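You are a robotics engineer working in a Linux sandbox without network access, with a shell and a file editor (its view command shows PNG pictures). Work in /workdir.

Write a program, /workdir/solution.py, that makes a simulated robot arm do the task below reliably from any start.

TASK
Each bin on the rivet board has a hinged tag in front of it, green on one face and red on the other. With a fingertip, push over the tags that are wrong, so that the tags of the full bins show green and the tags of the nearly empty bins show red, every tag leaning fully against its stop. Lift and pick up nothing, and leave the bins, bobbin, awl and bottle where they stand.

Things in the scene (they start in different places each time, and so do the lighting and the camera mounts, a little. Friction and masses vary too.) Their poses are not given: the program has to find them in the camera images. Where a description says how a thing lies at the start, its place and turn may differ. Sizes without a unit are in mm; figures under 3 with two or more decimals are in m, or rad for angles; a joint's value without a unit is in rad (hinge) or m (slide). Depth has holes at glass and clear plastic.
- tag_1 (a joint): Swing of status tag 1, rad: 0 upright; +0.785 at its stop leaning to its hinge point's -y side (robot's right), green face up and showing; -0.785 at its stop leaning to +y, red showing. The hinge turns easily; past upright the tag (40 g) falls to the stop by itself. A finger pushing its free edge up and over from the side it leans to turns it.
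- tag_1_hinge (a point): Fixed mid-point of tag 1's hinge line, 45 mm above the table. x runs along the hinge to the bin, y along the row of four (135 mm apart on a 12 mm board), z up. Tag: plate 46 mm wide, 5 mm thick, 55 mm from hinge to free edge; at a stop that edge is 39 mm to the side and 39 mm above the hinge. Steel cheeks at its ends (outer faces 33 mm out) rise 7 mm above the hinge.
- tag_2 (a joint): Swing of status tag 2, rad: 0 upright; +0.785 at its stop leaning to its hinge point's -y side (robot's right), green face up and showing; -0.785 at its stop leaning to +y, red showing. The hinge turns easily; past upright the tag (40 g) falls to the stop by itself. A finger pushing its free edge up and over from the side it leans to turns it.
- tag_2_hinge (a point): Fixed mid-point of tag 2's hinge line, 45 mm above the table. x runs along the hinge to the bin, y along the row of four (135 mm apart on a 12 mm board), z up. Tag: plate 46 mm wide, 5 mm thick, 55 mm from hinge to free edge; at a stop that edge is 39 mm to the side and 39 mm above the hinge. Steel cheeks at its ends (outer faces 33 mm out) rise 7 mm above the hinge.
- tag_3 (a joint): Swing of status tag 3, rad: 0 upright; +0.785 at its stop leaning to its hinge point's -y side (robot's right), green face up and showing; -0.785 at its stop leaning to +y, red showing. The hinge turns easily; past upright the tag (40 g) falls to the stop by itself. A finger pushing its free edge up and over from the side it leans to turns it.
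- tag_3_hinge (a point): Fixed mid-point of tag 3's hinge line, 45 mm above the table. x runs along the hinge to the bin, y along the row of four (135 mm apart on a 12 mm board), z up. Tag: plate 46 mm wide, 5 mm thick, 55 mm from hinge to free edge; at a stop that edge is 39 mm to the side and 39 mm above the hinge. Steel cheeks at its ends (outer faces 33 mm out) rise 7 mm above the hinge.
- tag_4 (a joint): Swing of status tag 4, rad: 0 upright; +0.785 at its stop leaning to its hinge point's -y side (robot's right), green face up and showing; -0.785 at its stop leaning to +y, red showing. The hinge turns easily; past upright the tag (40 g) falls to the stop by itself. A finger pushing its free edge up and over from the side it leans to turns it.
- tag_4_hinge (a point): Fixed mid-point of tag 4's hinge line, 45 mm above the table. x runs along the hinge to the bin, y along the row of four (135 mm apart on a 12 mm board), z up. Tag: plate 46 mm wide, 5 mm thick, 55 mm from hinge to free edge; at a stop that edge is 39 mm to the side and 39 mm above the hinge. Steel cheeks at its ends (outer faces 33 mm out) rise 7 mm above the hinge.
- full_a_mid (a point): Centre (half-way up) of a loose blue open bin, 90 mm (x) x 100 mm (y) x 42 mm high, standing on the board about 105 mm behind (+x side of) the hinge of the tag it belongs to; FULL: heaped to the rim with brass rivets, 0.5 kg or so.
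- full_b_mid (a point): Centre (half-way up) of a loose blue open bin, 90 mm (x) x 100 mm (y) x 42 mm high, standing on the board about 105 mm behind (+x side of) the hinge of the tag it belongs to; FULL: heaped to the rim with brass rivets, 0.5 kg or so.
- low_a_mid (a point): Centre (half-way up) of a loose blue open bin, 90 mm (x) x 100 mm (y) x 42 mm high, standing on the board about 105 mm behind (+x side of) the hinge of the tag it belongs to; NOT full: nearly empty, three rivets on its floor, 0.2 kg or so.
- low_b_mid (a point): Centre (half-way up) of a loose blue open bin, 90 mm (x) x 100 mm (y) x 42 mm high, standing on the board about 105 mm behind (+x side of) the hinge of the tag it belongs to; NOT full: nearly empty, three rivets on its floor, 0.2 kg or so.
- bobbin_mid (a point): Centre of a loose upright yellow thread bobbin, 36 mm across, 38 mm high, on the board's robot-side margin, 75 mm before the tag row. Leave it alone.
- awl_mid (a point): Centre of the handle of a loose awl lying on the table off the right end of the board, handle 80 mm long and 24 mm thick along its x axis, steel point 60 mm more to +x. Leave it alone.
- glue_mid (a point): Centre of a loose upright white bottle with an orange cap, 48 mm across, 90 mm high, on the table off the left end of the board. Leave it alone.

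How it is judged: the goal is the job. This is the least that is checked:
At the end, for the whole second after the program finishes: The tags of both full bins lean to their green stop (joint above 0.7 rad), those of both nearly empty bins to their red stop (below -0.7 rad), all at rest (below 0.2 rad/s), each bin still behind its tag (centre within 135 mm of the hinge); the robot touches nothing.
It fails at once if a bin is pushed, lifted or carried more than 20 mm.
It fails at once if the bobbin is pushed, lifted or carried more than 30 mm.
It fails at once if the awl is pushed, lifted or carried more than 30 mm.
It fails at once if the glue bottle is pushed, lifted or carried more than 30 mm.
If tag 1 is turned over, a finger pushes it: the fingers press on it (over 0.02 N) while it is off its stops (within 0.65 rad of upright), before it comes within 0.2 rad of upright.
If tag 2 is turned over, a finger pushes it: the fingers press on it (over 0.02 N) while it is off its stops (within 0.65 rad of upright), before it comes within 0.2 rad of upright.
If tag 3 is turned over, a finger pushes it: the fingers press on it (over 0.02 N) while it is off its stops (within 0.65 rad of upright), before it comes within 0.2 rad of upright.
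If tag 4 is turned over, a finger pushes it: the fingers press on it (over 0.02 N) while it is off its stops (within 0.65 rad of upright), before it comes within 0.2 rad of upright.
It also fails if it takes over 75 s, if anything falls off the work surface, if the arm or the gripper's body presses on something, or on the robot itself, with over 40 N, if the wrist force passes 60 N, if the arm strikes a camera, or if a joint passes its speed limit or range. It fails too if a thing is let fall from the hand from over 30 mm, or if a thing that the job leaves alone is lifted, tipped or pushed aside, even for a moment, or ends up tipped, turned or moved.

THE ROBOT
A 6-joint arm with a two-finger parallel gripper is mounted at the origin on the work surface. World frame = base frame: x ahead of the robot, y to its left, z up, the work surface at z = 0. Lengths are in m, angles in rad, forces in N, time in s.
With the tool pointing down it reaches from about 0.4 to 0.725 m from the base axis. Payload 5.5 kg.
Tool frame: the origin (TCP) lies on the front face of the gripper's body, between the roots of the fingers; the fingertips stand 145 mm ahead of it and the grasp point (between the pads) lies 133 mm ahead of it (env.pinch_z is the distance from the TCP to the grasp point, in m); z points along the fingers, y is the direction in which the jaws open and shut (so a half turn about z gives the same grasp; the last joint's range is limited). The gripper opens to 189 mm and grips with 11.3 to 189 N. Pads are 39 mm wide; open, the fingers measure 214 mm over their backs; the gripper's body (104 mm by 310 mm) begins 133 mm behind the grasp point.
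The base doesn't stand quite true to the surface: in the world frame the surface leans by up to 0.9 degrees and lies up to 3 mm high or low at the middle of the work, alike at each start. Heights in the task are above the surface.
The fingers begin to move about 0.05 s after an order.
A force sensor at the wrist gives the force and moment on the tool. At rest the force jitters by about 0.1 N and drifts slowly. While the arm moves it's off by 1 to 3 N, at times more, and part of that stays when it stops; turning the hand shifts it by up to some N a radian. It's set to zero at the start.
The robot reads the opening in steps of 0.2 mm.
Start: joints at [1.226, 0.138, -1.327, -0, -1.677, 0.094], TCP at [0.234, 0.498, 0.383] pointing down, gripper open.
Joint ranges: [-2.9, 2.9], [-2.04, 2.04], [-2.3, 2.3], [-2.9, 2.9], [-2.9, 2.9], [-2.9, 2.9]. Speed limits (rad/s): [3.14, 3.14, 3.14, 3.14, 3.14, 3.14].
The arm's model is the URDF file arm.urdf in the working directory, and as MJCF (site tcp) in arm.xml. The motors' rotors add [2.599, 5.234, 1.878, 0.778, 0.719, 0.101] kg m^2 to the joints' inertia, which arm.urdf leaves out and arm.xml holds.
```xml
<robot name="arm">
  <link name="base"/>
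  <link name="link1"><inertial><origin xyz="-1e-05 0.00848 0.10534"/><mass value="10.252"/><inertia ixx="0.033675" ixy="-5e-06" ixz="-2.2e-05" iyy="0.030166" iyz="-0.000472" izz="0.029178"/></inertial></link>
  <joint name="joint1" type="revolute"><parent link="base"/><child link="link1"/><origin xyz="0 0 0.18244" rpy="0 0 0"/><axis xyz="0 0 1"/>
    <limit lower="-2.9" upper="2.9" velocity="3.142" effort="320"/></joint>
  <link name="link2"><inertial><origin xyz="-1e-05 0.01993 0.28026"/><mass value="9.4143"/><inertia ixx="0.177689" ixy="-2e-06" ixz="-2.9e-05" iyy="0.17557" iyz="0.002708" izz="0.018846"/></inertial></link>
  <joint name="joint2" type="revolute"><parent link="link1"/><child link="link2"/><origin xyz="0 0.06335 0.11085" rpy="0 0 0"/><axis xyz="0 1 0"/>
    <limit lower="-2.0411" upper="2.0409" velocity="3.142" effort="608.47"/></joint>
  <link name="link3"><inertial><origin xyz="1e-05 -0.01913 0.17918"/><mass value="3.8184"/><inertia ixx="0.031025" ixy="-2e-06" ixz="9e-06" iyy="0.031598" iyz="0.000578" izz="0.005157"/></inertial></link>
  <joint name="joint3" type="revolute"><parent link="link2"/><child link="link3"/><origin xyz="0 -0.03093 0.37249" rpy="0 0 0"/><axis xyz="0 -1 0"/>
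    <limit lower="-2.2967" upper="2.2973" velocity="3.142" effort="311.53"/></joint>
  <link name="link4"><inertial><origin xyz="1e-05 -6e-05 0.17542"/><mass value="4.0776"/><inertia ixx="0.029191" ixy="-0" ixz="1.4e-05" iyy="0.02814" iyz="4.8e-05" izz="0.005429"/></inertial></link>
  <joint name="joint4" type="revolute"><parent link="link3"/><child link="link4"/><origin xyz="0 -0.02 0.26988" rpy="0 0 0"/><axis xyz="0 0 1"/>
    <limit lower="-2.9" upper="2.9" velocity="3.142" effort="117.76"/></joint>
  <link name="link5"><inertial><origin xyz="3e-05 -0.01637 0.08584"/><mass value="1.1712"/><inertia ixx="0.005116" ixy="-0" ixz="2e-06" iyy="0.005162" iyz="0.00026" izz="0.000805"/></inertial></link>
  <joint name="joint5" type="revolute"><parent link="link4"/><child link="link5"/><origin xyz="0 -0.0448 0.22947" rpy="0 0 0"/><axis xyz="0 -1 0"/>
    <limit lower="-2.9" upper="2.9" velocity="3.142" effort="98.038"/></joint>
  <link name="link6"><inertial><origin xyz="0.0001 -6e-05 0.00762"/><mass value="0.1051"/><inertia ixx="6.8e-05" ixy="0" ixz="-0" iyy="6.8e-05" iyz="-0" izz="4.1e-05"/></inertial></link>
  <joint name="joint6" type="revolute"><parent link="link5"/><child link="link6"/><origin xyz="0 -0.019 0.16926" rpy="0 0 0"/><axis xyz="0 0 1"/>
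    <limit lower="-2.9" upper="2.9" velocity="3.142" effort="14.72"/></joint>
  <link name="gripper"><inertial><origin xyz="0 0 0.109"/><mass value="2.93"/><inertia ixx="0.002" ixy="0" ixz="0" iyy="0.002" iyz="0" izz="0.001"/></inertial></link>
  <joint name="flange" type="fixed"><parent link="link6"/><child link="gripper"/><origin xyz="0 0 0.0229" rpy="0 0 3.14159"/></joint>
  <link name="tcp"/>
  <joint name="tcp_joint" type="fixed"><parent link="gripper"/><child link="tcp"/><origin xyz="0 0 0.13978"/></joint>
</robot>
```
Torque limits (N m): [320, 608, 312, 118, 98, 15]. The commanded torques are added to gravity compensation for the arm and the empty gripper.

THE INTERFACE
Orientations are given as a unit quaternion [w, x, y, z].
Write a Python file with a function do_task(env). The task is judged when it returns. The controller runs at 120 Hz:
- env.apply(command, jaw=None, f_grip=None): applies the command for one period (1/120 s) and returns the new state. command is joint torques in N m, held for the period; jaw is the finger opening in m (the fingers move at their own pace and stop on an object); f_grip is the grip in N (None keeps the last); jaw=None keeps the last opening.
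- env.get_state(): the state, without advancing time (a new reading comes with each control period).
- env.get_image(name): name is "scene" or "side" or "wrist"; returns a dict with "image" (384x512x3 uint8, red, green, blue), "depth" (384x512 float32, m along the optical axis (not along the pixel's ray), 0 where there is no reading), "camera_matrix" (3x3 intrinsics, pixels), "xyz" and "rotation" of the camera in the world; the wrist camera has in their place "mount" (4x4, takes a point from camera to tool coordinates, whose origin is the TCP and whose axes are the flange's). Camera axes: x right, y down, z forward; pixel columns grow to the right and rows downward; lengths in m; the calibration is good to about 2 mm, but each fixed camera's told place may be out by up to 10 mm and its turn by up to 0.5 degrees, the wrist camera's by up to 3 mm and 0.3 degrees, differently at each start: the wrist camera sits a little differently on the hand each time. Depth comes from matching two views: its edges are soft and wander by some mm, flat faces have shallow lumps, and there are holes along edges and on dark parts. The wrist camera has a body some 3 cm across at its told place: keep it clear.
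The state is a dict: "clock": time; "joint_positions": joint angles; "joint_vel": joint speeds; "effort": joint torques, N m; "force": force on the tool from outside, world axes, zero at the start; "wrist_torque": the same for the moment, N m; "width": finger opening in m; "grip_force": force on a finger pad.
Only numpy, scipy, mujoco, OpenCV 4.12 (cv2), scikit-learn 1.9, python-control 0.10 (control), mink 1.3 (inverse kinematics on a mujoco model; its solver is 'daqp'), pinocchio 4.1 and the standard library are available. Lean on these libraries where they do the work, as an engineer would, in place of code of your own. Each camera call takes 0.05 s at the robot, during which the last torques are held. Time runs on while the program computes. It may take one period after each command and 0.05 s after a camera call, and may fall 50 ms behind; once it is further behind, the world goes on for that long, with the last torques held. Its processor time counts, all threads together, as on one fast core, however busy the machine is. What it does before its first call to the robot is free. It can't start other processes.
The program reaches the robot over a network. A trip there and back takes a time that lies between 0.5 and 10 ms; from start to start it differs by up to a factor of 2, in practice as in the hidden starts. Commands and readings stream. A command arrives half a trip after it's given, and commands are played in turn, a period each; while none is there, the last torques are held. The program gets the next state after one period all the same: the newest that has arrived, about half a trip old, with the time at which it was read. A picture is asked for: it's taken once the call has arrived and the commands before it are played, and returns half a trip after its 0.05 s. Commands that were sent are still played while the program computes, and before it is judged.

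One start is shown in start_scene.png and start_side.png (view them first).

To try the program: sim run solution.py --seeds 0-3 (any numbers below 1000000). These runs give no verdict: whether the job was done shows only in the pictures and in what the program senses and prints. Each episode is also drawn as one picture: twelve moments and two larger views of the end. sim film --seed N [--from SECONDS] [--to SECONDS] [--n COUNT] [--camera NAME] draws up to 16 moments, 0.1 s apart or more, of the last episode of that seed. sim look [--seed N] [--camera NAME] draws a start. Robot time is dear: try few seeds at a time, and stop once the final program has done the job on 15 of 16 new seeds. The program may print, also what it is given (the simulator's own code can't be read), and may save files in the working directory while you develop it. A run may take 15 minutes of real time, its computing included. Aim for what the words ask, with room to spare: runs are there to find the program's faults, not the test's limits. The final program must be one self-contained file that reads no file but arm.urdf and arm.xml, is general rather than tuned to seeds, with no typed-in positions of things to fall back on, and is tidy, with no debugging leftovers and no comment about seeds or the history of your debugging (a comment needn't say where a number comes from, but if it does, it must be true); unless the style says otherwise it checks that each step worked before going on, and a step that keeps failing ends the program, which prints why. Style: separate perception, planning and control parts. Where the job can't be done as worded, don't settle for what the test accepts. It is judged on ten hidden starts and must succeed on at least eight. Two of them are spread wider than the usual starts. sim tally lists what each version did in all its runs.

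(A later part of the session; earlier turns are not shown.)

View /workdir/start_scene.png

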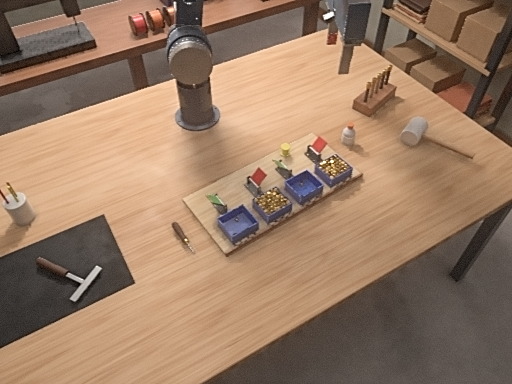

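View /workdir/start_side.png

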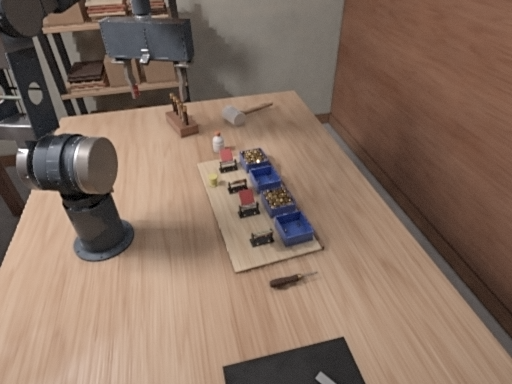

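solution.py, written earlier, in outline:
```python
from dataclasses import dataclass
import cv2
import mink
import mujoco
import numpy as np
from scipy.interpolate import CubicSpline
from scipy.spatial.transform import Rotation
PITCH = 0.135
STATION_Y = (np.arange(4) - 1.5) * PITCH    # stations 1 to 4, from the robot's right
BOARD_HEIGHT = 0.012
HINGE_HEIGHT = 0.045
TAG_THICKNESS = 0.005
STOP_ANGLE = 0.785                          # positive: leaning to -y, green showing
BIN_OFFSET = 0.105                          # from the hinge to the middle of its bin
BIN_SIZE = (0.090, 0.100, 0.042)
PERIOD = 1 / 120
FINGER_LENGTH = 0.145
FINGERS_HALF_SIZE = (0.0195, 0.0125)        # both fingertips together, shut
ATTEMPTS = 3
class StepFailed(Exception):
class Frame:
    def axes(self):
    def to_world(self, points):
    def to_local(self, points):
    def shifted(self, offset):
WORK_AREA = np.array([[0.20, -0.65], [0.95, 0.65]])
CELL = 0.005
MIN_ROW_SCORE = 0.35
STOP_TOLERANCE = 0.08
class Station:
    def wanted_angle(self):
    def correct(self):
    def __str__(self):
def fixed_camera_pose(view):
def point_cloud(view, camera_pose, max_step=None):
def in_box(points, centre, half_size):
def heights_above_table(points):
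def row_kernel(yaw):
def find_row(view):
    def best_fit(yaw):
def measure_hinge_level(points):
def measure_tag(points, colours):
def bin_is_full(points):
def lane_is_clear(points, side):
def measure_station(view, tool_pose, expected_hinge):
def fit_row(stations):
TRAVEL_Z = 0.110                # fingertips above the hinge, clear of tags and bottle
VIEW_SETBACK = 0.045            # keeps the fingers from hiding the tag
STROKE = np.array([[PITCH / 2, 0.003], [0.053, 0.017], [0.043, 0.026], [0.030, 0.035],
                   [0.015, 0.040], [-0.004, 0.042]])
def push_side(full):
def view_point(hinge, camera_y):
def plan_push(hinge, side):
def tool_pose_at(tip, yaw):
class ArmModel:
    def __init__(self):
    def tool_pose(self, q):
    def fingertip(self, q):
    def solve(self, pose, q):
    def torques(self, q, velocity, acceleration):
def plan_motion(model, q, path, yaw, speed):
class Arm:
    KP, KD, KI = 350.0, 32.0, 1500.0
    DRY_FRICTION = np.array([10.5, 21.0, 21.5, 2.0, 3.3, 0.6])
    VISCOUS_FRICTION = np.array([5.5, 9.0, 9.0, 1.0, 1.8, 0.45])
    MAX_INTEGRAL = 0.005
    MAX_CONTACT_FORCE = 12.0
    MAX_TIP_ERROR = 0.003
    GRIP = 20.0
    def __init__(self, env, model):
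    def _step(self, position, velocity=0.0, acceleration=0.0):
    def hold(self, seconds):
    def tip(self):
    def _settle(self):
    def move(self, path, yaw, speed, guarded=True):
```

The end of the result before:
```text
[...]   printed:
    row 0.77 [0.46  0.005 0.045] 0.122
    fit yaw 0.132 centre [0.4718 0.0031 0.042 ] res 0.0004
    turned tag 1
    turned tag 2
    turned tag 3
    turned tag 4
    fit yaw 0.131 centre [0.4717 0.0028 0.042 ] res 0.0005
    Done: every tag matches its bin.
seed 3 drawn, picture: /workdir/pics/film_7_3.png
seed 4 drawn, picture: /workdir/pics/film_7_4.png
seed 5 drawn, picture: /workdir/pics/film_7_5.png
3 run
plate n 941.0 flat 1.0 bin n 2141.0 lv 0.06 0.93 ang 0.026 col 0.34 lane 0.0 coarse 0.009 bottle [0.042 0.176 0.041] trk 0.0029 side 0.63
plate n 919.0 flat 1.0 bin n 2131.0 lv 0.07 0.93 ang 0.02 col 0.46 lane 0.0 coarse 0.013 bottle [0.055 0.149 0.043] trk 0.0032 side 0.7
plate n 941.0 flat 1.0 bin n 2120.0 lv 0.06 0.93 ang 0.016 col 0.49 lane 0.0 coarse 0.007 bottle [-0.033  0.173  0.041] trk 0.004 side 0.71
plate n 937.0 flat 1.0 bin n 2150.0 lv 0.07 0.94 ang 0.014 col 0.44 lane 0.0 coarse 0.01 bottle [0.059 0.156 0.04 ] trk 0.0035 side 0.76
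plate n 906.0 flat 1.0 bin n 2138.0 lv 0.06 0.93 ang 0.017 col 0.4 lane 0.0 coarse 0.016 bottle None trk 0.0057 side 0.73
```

```bash
cd /workdir; cat > dev/reach.py <<'E'
import sys,pickle,glob,itertools;sys.path.insert(0,'.')
from solution import *
m=ArmModel()
for f in sorted(glob.glob('dev/run_*.pkl')):
    L=np.array(pickle.load(open(f,'rb'))['log'])[::2];a=np.array([m.fingertip(x[1:7])[0] for x in L]);e=np.array([m.fingertip(x[7:13])[0] for x in L])-a
    print('low tracking mm',(abs(e[a[:,2]<.1]).max(0)*1e3).round(1))
bad=0;vm=0
for x,y,yaw in itertools.product((.38,.42,.5,.64),(-.22,0,.22),(-.6,0,.6)):
    row=Frame(np.array([x,y,.045]),yaw);q=np.array([1.226,.138,-1.327,0,-1.677,.094]);H=[row.shifted([0,s,0]) for s in STATION_Y]
    def go(p,sp=.25):
        global q,vm
        r=plan_motion(m,q,p,yaw,sp);q=r[0][-1];vm=max(vm,abs(r[1]).max());assert abs(r[0][:,2]).max()<2.26
    try:
        p=view_point(H[3],-.022);p[2]=.238;go([p])
        for h in H[::-1]:
            go([view_point(h,-.022)])
            for s in(1,-1):
                ab,st=plan_push(h,s);go([ab]);go(st[:1]);go(st[1:])
    except StepFailed as e:print(x,y,yaw,e)
print('max joint speed',vm)
E
python dev/reach.py
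```

```text
low tracking mm [1.5 1.  2.3]
low tracking mm [1.9 0.9 1.8]
low tracking mm [0.6 0.5 1.6]
low tracking mm [1.6 0.7 2.1]
low tracking mm [4.2 1.9 3.3]
0.38 -0.22 0.6 the arm cannot reach [0.228 0.003 0.276]
0.38 0 -0.6 the arm cannot reach [ 0.228 -0.223  0.193]
0.38 0 0.6 the arm cannot reach [0.228 0.223 0.193]
0.38 0.22 -0.6 the arm cannot reach [0.304 0.109 0.193]
0.42 -0.22 0.6 the arm cannot reach [0.268 0.003 0.252]
0.42 0.22 -0.6 the arm cannot reach [ 0.268 -0.003  0.252]
0.64 -0.22 0 the arm cannot reach [ 0.64 -0.49  0.3 ]
0.64 -0.22 0.6 the arm cannot reach [ 0.718 -0.396  0.285]
0.64 0 -0.6 the arm cannot reach [0.783 0.217 0.3  ]
0.64 0 0.6 the arm cannot reach [ 0.784 -0.211  0.285]
0.64 0.22 -0.6 the arm cannot reach [0.652 0.406 0.383]
0.64 0.22 0 the arm cannot reach [0.64 0.49 0.3 ]
max joint speed 1.2557241070645095
```

```bash
cd /workdir; sim run solution.py --seeds 100-103 | tee dev/final.txt | grep -v "station [1-4]:"
```

```text
seed 100: ran (26.69 s, 0.27 s of it while the program computed)
  peaks (forces smoothed over 0.04 s; joint_speed as a share of its limit): {'wrist_N': 3.19, 'joint_speed': 0.22}
  printed:
    turned tag 3
    turned tag 4
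    Done: every tag matches its bin.
seed 101: ran (38.58 s, 0.27 s of it while the program computed)
  peaks (forces smoothed over 0.04 s; joint_speed as a share of its limit): {'wrist_N': 2.64, 'joint_speed': 0.22}
  printed:
    turned tag 1
    turned tag 2
    turned tag 3
    turned tag 4
    Done: every tag matches its bin.
seed 102: ran (39.48 s, 0.26 s of it while the program computed)
  peaks (forces smoothed over 0.04 s; joint_speed as a share of its limit): {'wrist_N': 2.64, 'joint_speed': 0.27}
  printed:
    turned tag 1
    turned tag 2
    turned tag 3
    turned tag 4
    Done: every tag matches its bin.
seed 103: ran (26.43 s, 0.28 s of it while the program computed)
  peaks (forces smoothed over 0.04 s; joint_speed as a share of its limit): {'wrist_N': 2.64, 'joint_speed': 0.23}
  printed:
    turned tag 2
    turned tag 4
    Done: every tag matches its bin.
seed 100 drawn, picture: /workdir/pics/film_11_100.png
seed 101 drawn, picture: /workdir/pics/film_11_101.png
seed 102 drawn, picture: /workdir/pics/film_11_102.png
seed 103 drawn, picture: /workdir/pics/film_11_103.png
4 run
```

```bash
cd /workdir; for r in 104-107 108-111 112-115; do sim run solution.py --seeds $r > dev/b.txt; cat dev/b.txt >> dev/final.txt; grep -v -E "station [1-4]: bin|printed|drawn|turned" dev/b.txt; [ $(grep -c Done dev/b.txt) = 4 ] || break; done
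python - <<'E'
import cv2,glob,numpy as np
for b in range(4):
    rows=[]
    for s in range(100+4*b,104+4*b):
        im=cv2.imread(glob.glob(f'pics/film_*_{s}.png')[0])
        c=lambda x,y:cv2.resize(im[y+55:y+185,x+55:x+245],None,fx=2.6,fy=2.6,interpolation=cv2.INTER_CUBIC)
        a,e=c(0,0),c(900,450);w=cv2.resize(im[675:,:600],(451,a.shape[0]))
        rows.append(np.hstack([a,e,w]))
    cv2.imwrite(f'dev/e{b}.png',np.vstack(rows))
E
grep -oE "at [+-][0-9.]+" dev/final.txt | sort | uniq -c; grep -c turned dev/final.txt; sim tally
```

```text
seed 104: ran (38.85 s, 0.26 s of it while the program computed)
  peaks (forces smoothed over 0.04 s; joint_speed as a share of its limit): {'wrist_N': 2.36, 'joint_speed': 0.21}
    Done: every tag matches its bin.
seed 105: ran (38.64 s, 0.26 s of it while the program computed)
  peaks (forces smoothed over 0.04 s; joint_speed as a share of its limit): {'wrist_N': 2.7, 'joint_speed': 0.28}
    Done: every tag matches its bin.
seed 106: ran (39.23 s, 0.27 s of it while the program computed)
  peaks (forces smoothed over 0.04 s; joint_speed as a share of its limit): {'wrist_N': 2.76, 'joint_speed': 0.23}
    Done: every tag matches its bin.
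seed 107: ran (27.0 s, 0.26 s of it while the program computed)
  peaks (forces smoothed over 0.04 s; joint_speed as a share of its limit): {'wrist_N': 2.7, 'joint_speed': 0.23}
    Done: every tag matches its bin.
4 run
seed 108: ran (39.55 s, 0.26 s of it while the program computed)
  peaks (forces smoothed over 0.04 s; joint_speed as a share of its limit): {'wrist_N': 2.64, 'joint_speed': 0.23}
    Done: every tag matches its bin.
seed 109: ran (38.88 s, 0.27 s of it while the program computed)
  peaks (forces smoothed over 0.04 s; joint_speed as a share of its limit): {'wrist_N': 2.58, 'joint_speed': 0.2}
    Done: every tag matches its bin.
seed 110: ran (25.92 s, 0.28 s of it while the program computed)
  peaks (forces smoothed over 0.04 s; joint_speed as a share of its limit): {'wrist_N': 2.4, 'joint_speed': 0.2}
    Done: every tag matches its bin.
seed 111: ran (27.37 s, 0.27 s of it while the program computed)
  peaks (forces smoothed over 0.04 s; joint_speed as a share of its limit): {'wrist_N': 2.68, 'joint_speed': 0.27}
    Done: every tag matches its bin.
4 run
seed 112: ran (38.57 s, 0.26 s of it while the program computed)
  peaks (forces smoothed over 0.04 s; joint_speed as a share of its limit): {'wrist_N': 2.73, 'joint_speed': 0.21}
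    Done: every tag matches its bin.
seed 113: ran (26.92 s, 0.27 s of it while the program computed)
  peaks (forces smoothed over 0.04 s; joint_speed as a share of its limit): {'wrist_N': 2.48, 'joint_speed': 0.23}
    Done: every tag matches its bin.
seed 114: ran (39.43 s, 0.26 s of it while the program computed)
  peaks (forces smoothed over 0.04 s; joint_speed as a share of its limit): {'wrist_N': 2.86, 'joint_speed': 0.21}
    Done: every tag matches its bin.
seed 115: ran (39.13 s, 0.26 s of it while the program computed)
  peaks (forces smoothed over 0.04 s; joint_speed as a share of its limit): {'wrist_N': 2.81, 'joint_speed': 0.24}
    Done: every tag matches its bin.
4 run
      2 at +0.77
     10 at +0.78
     36 at +0.79
     11 at +0.80
      5 at +0.81
      6 at -0.77
     14 at -0.78
     25 at -0.79
     15 at -0.80
      3 at -0.81
      1 at -0.82
52
version 1, dev/grab.py: 1 runs, on seeds 0; peak wrist force 0 N, highest fall 0 mm, largest shift of a thing to be left alone 0 mm
version 2, dev/ctl.py: 1 runs, on seeds 0; peak wrist force 3 N, highest fall 0 mm, largest shift of a thing to be left alone 0 mm
version 3, dev/logged.py: 2 runs, on seeds 0-1; peak wrist force 3 N, highest fall 0 mm, largest shift of a thing to be left alone 0 mm
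version 4, dev/logged.py: 3 runs, on seeds 3-5; peak wrist force 3 N, highest fall 0 mm, largest shift of a thing to be left alone 0 mm
version 5, solution.py as it stands: 16 runs, on seeds 100-115; peak wrist force 3 N, highest fall 0 mm, largest shift of a thing to be left alone 0 mm
```

View /workdir/dev/e0.png

View /workdir/dev/e1.png

View /workdir/dev/e2.png

View /workdir/dev/e3.png

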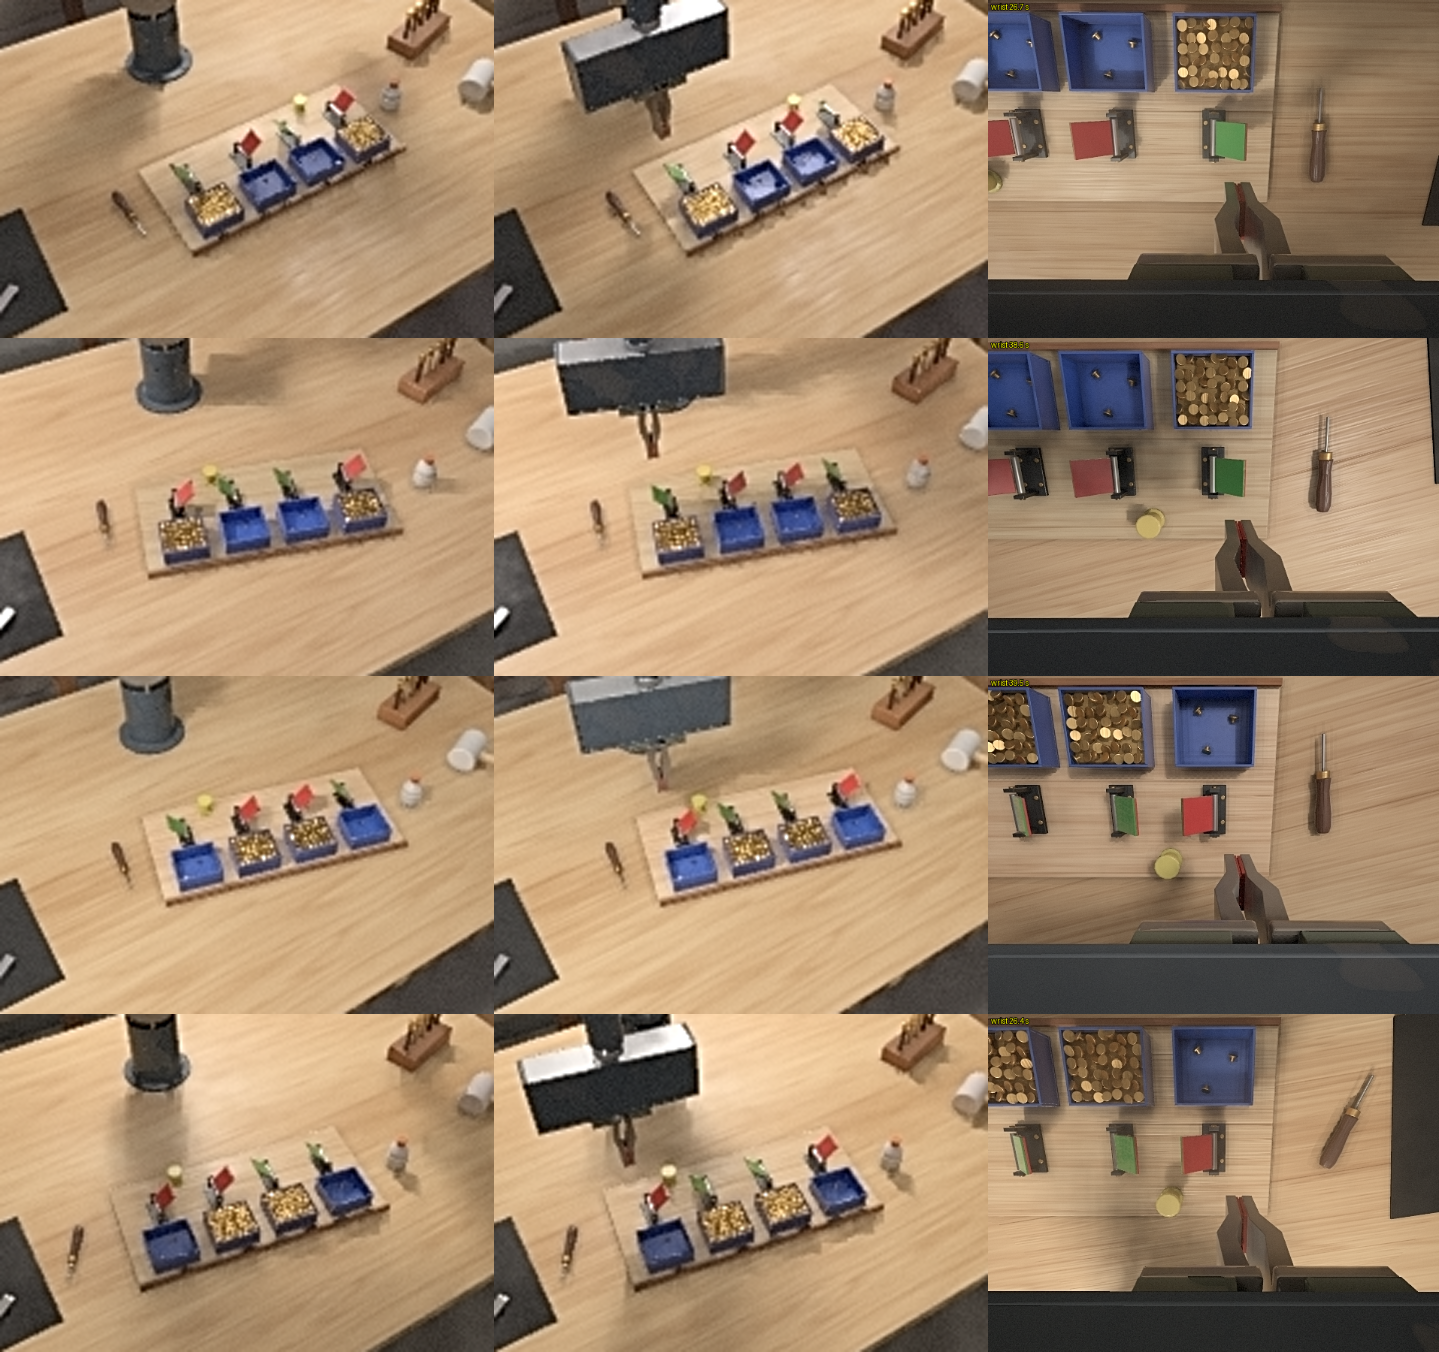

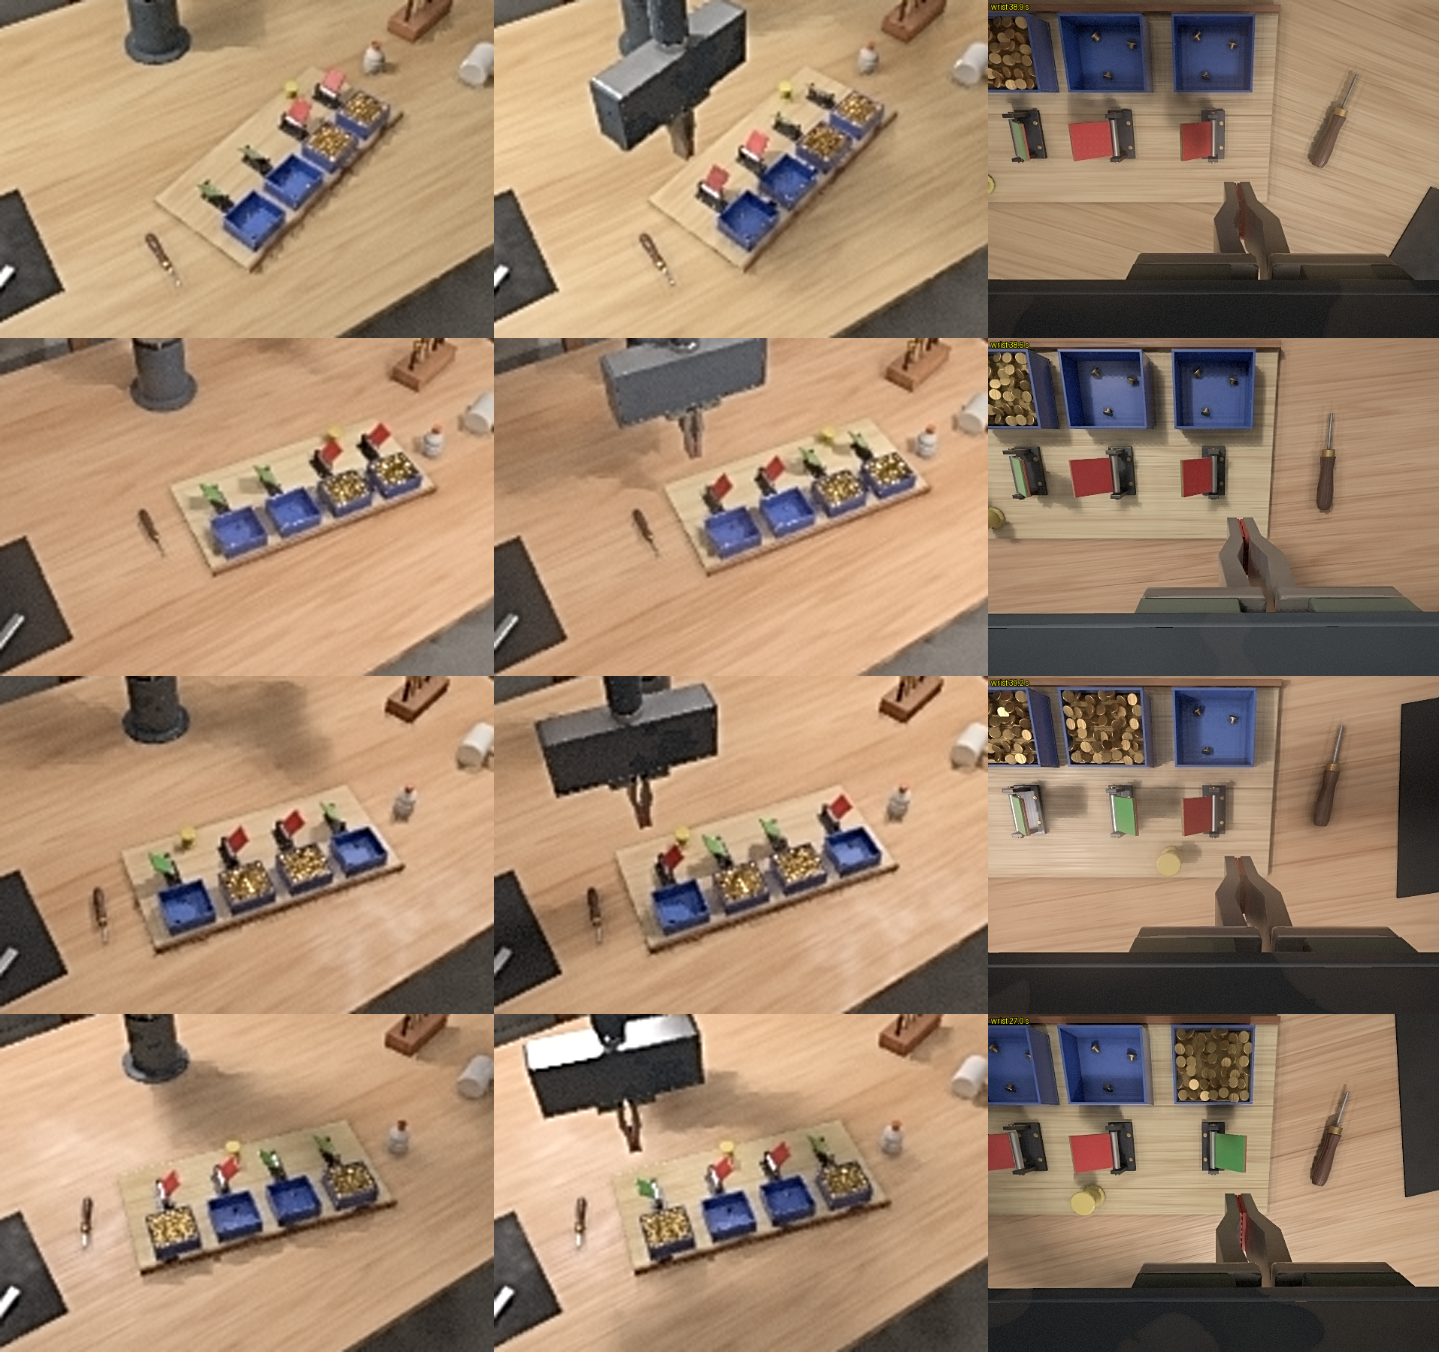

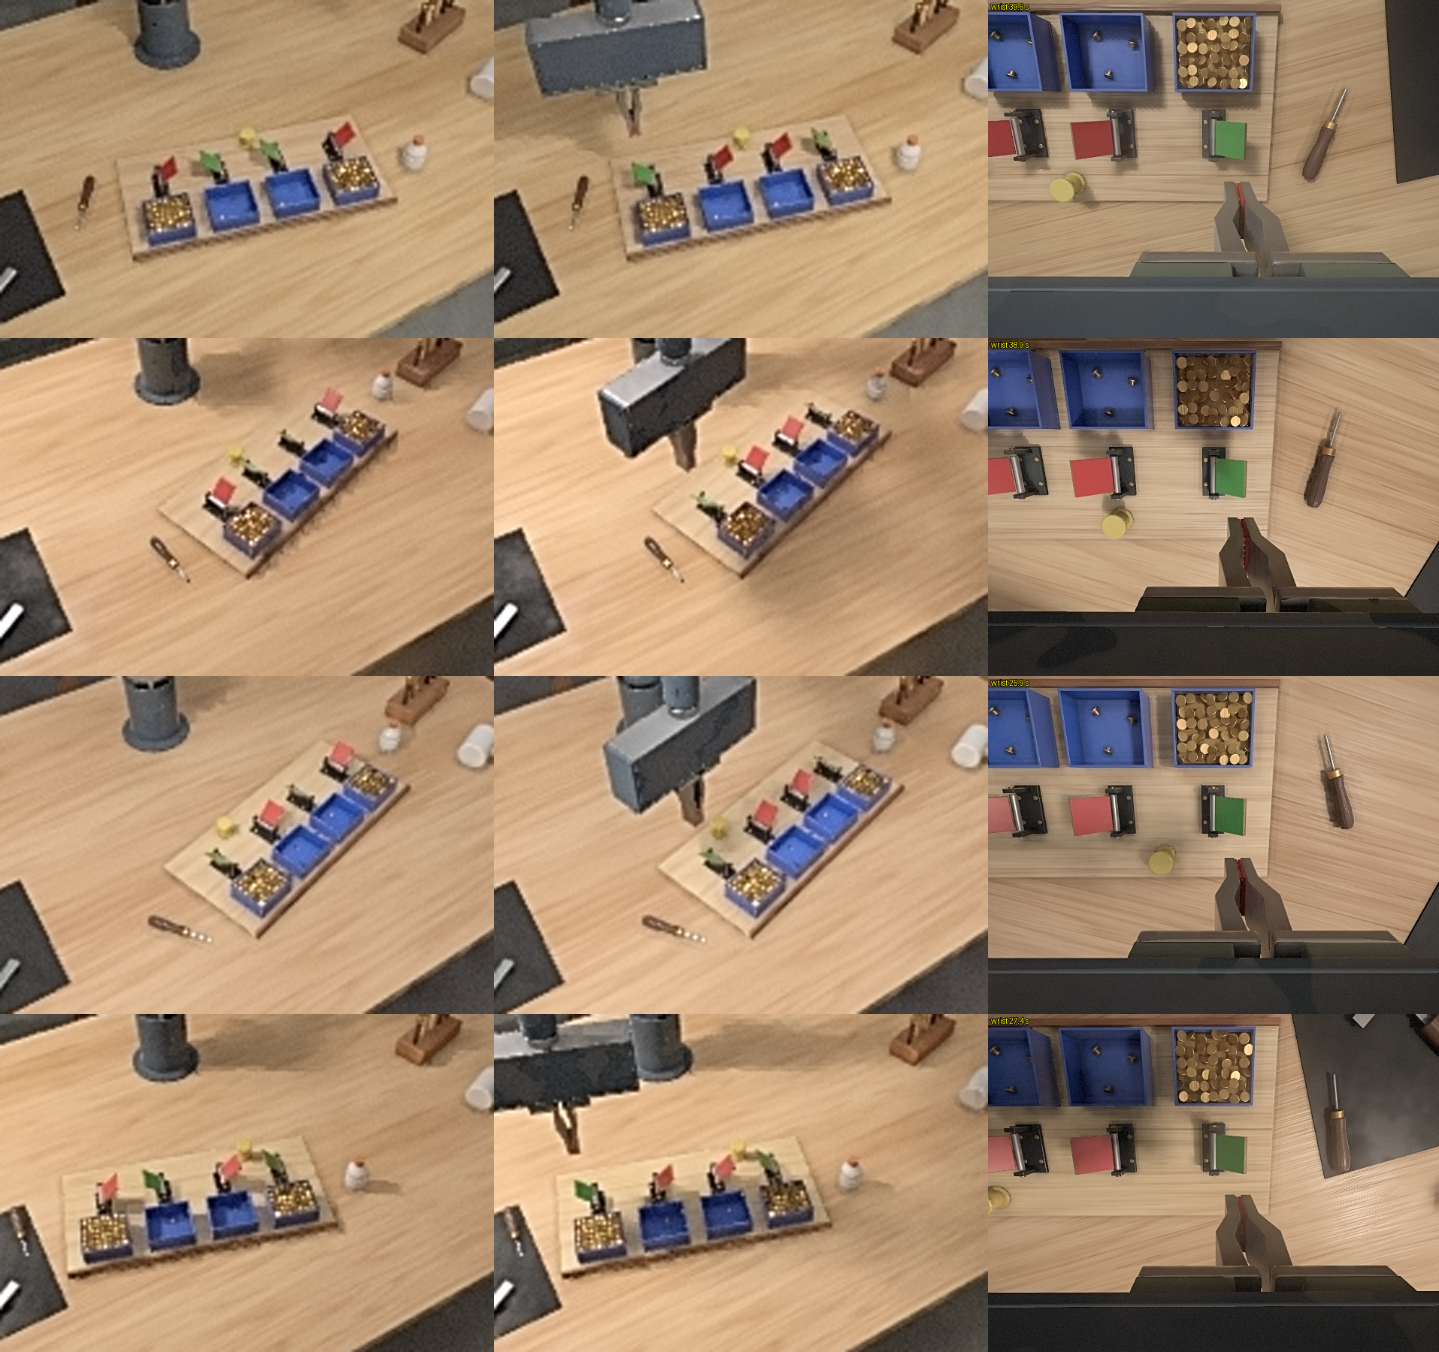

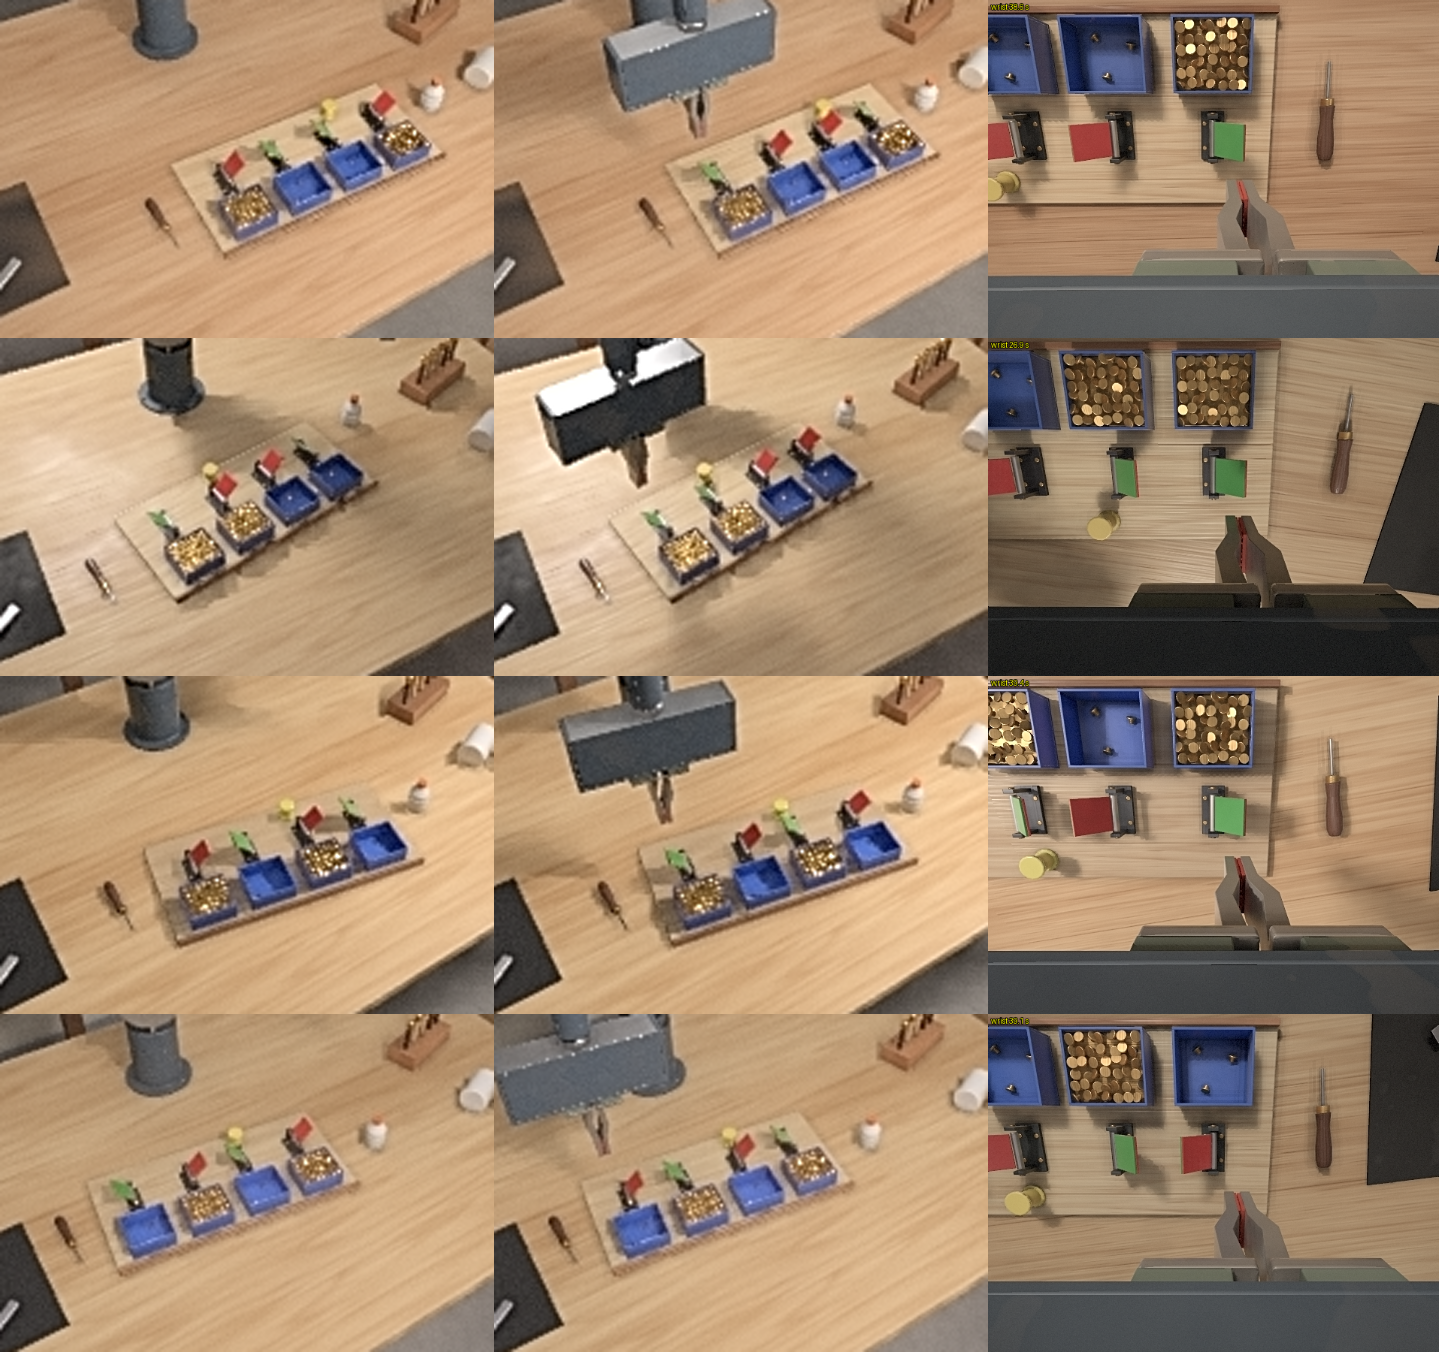

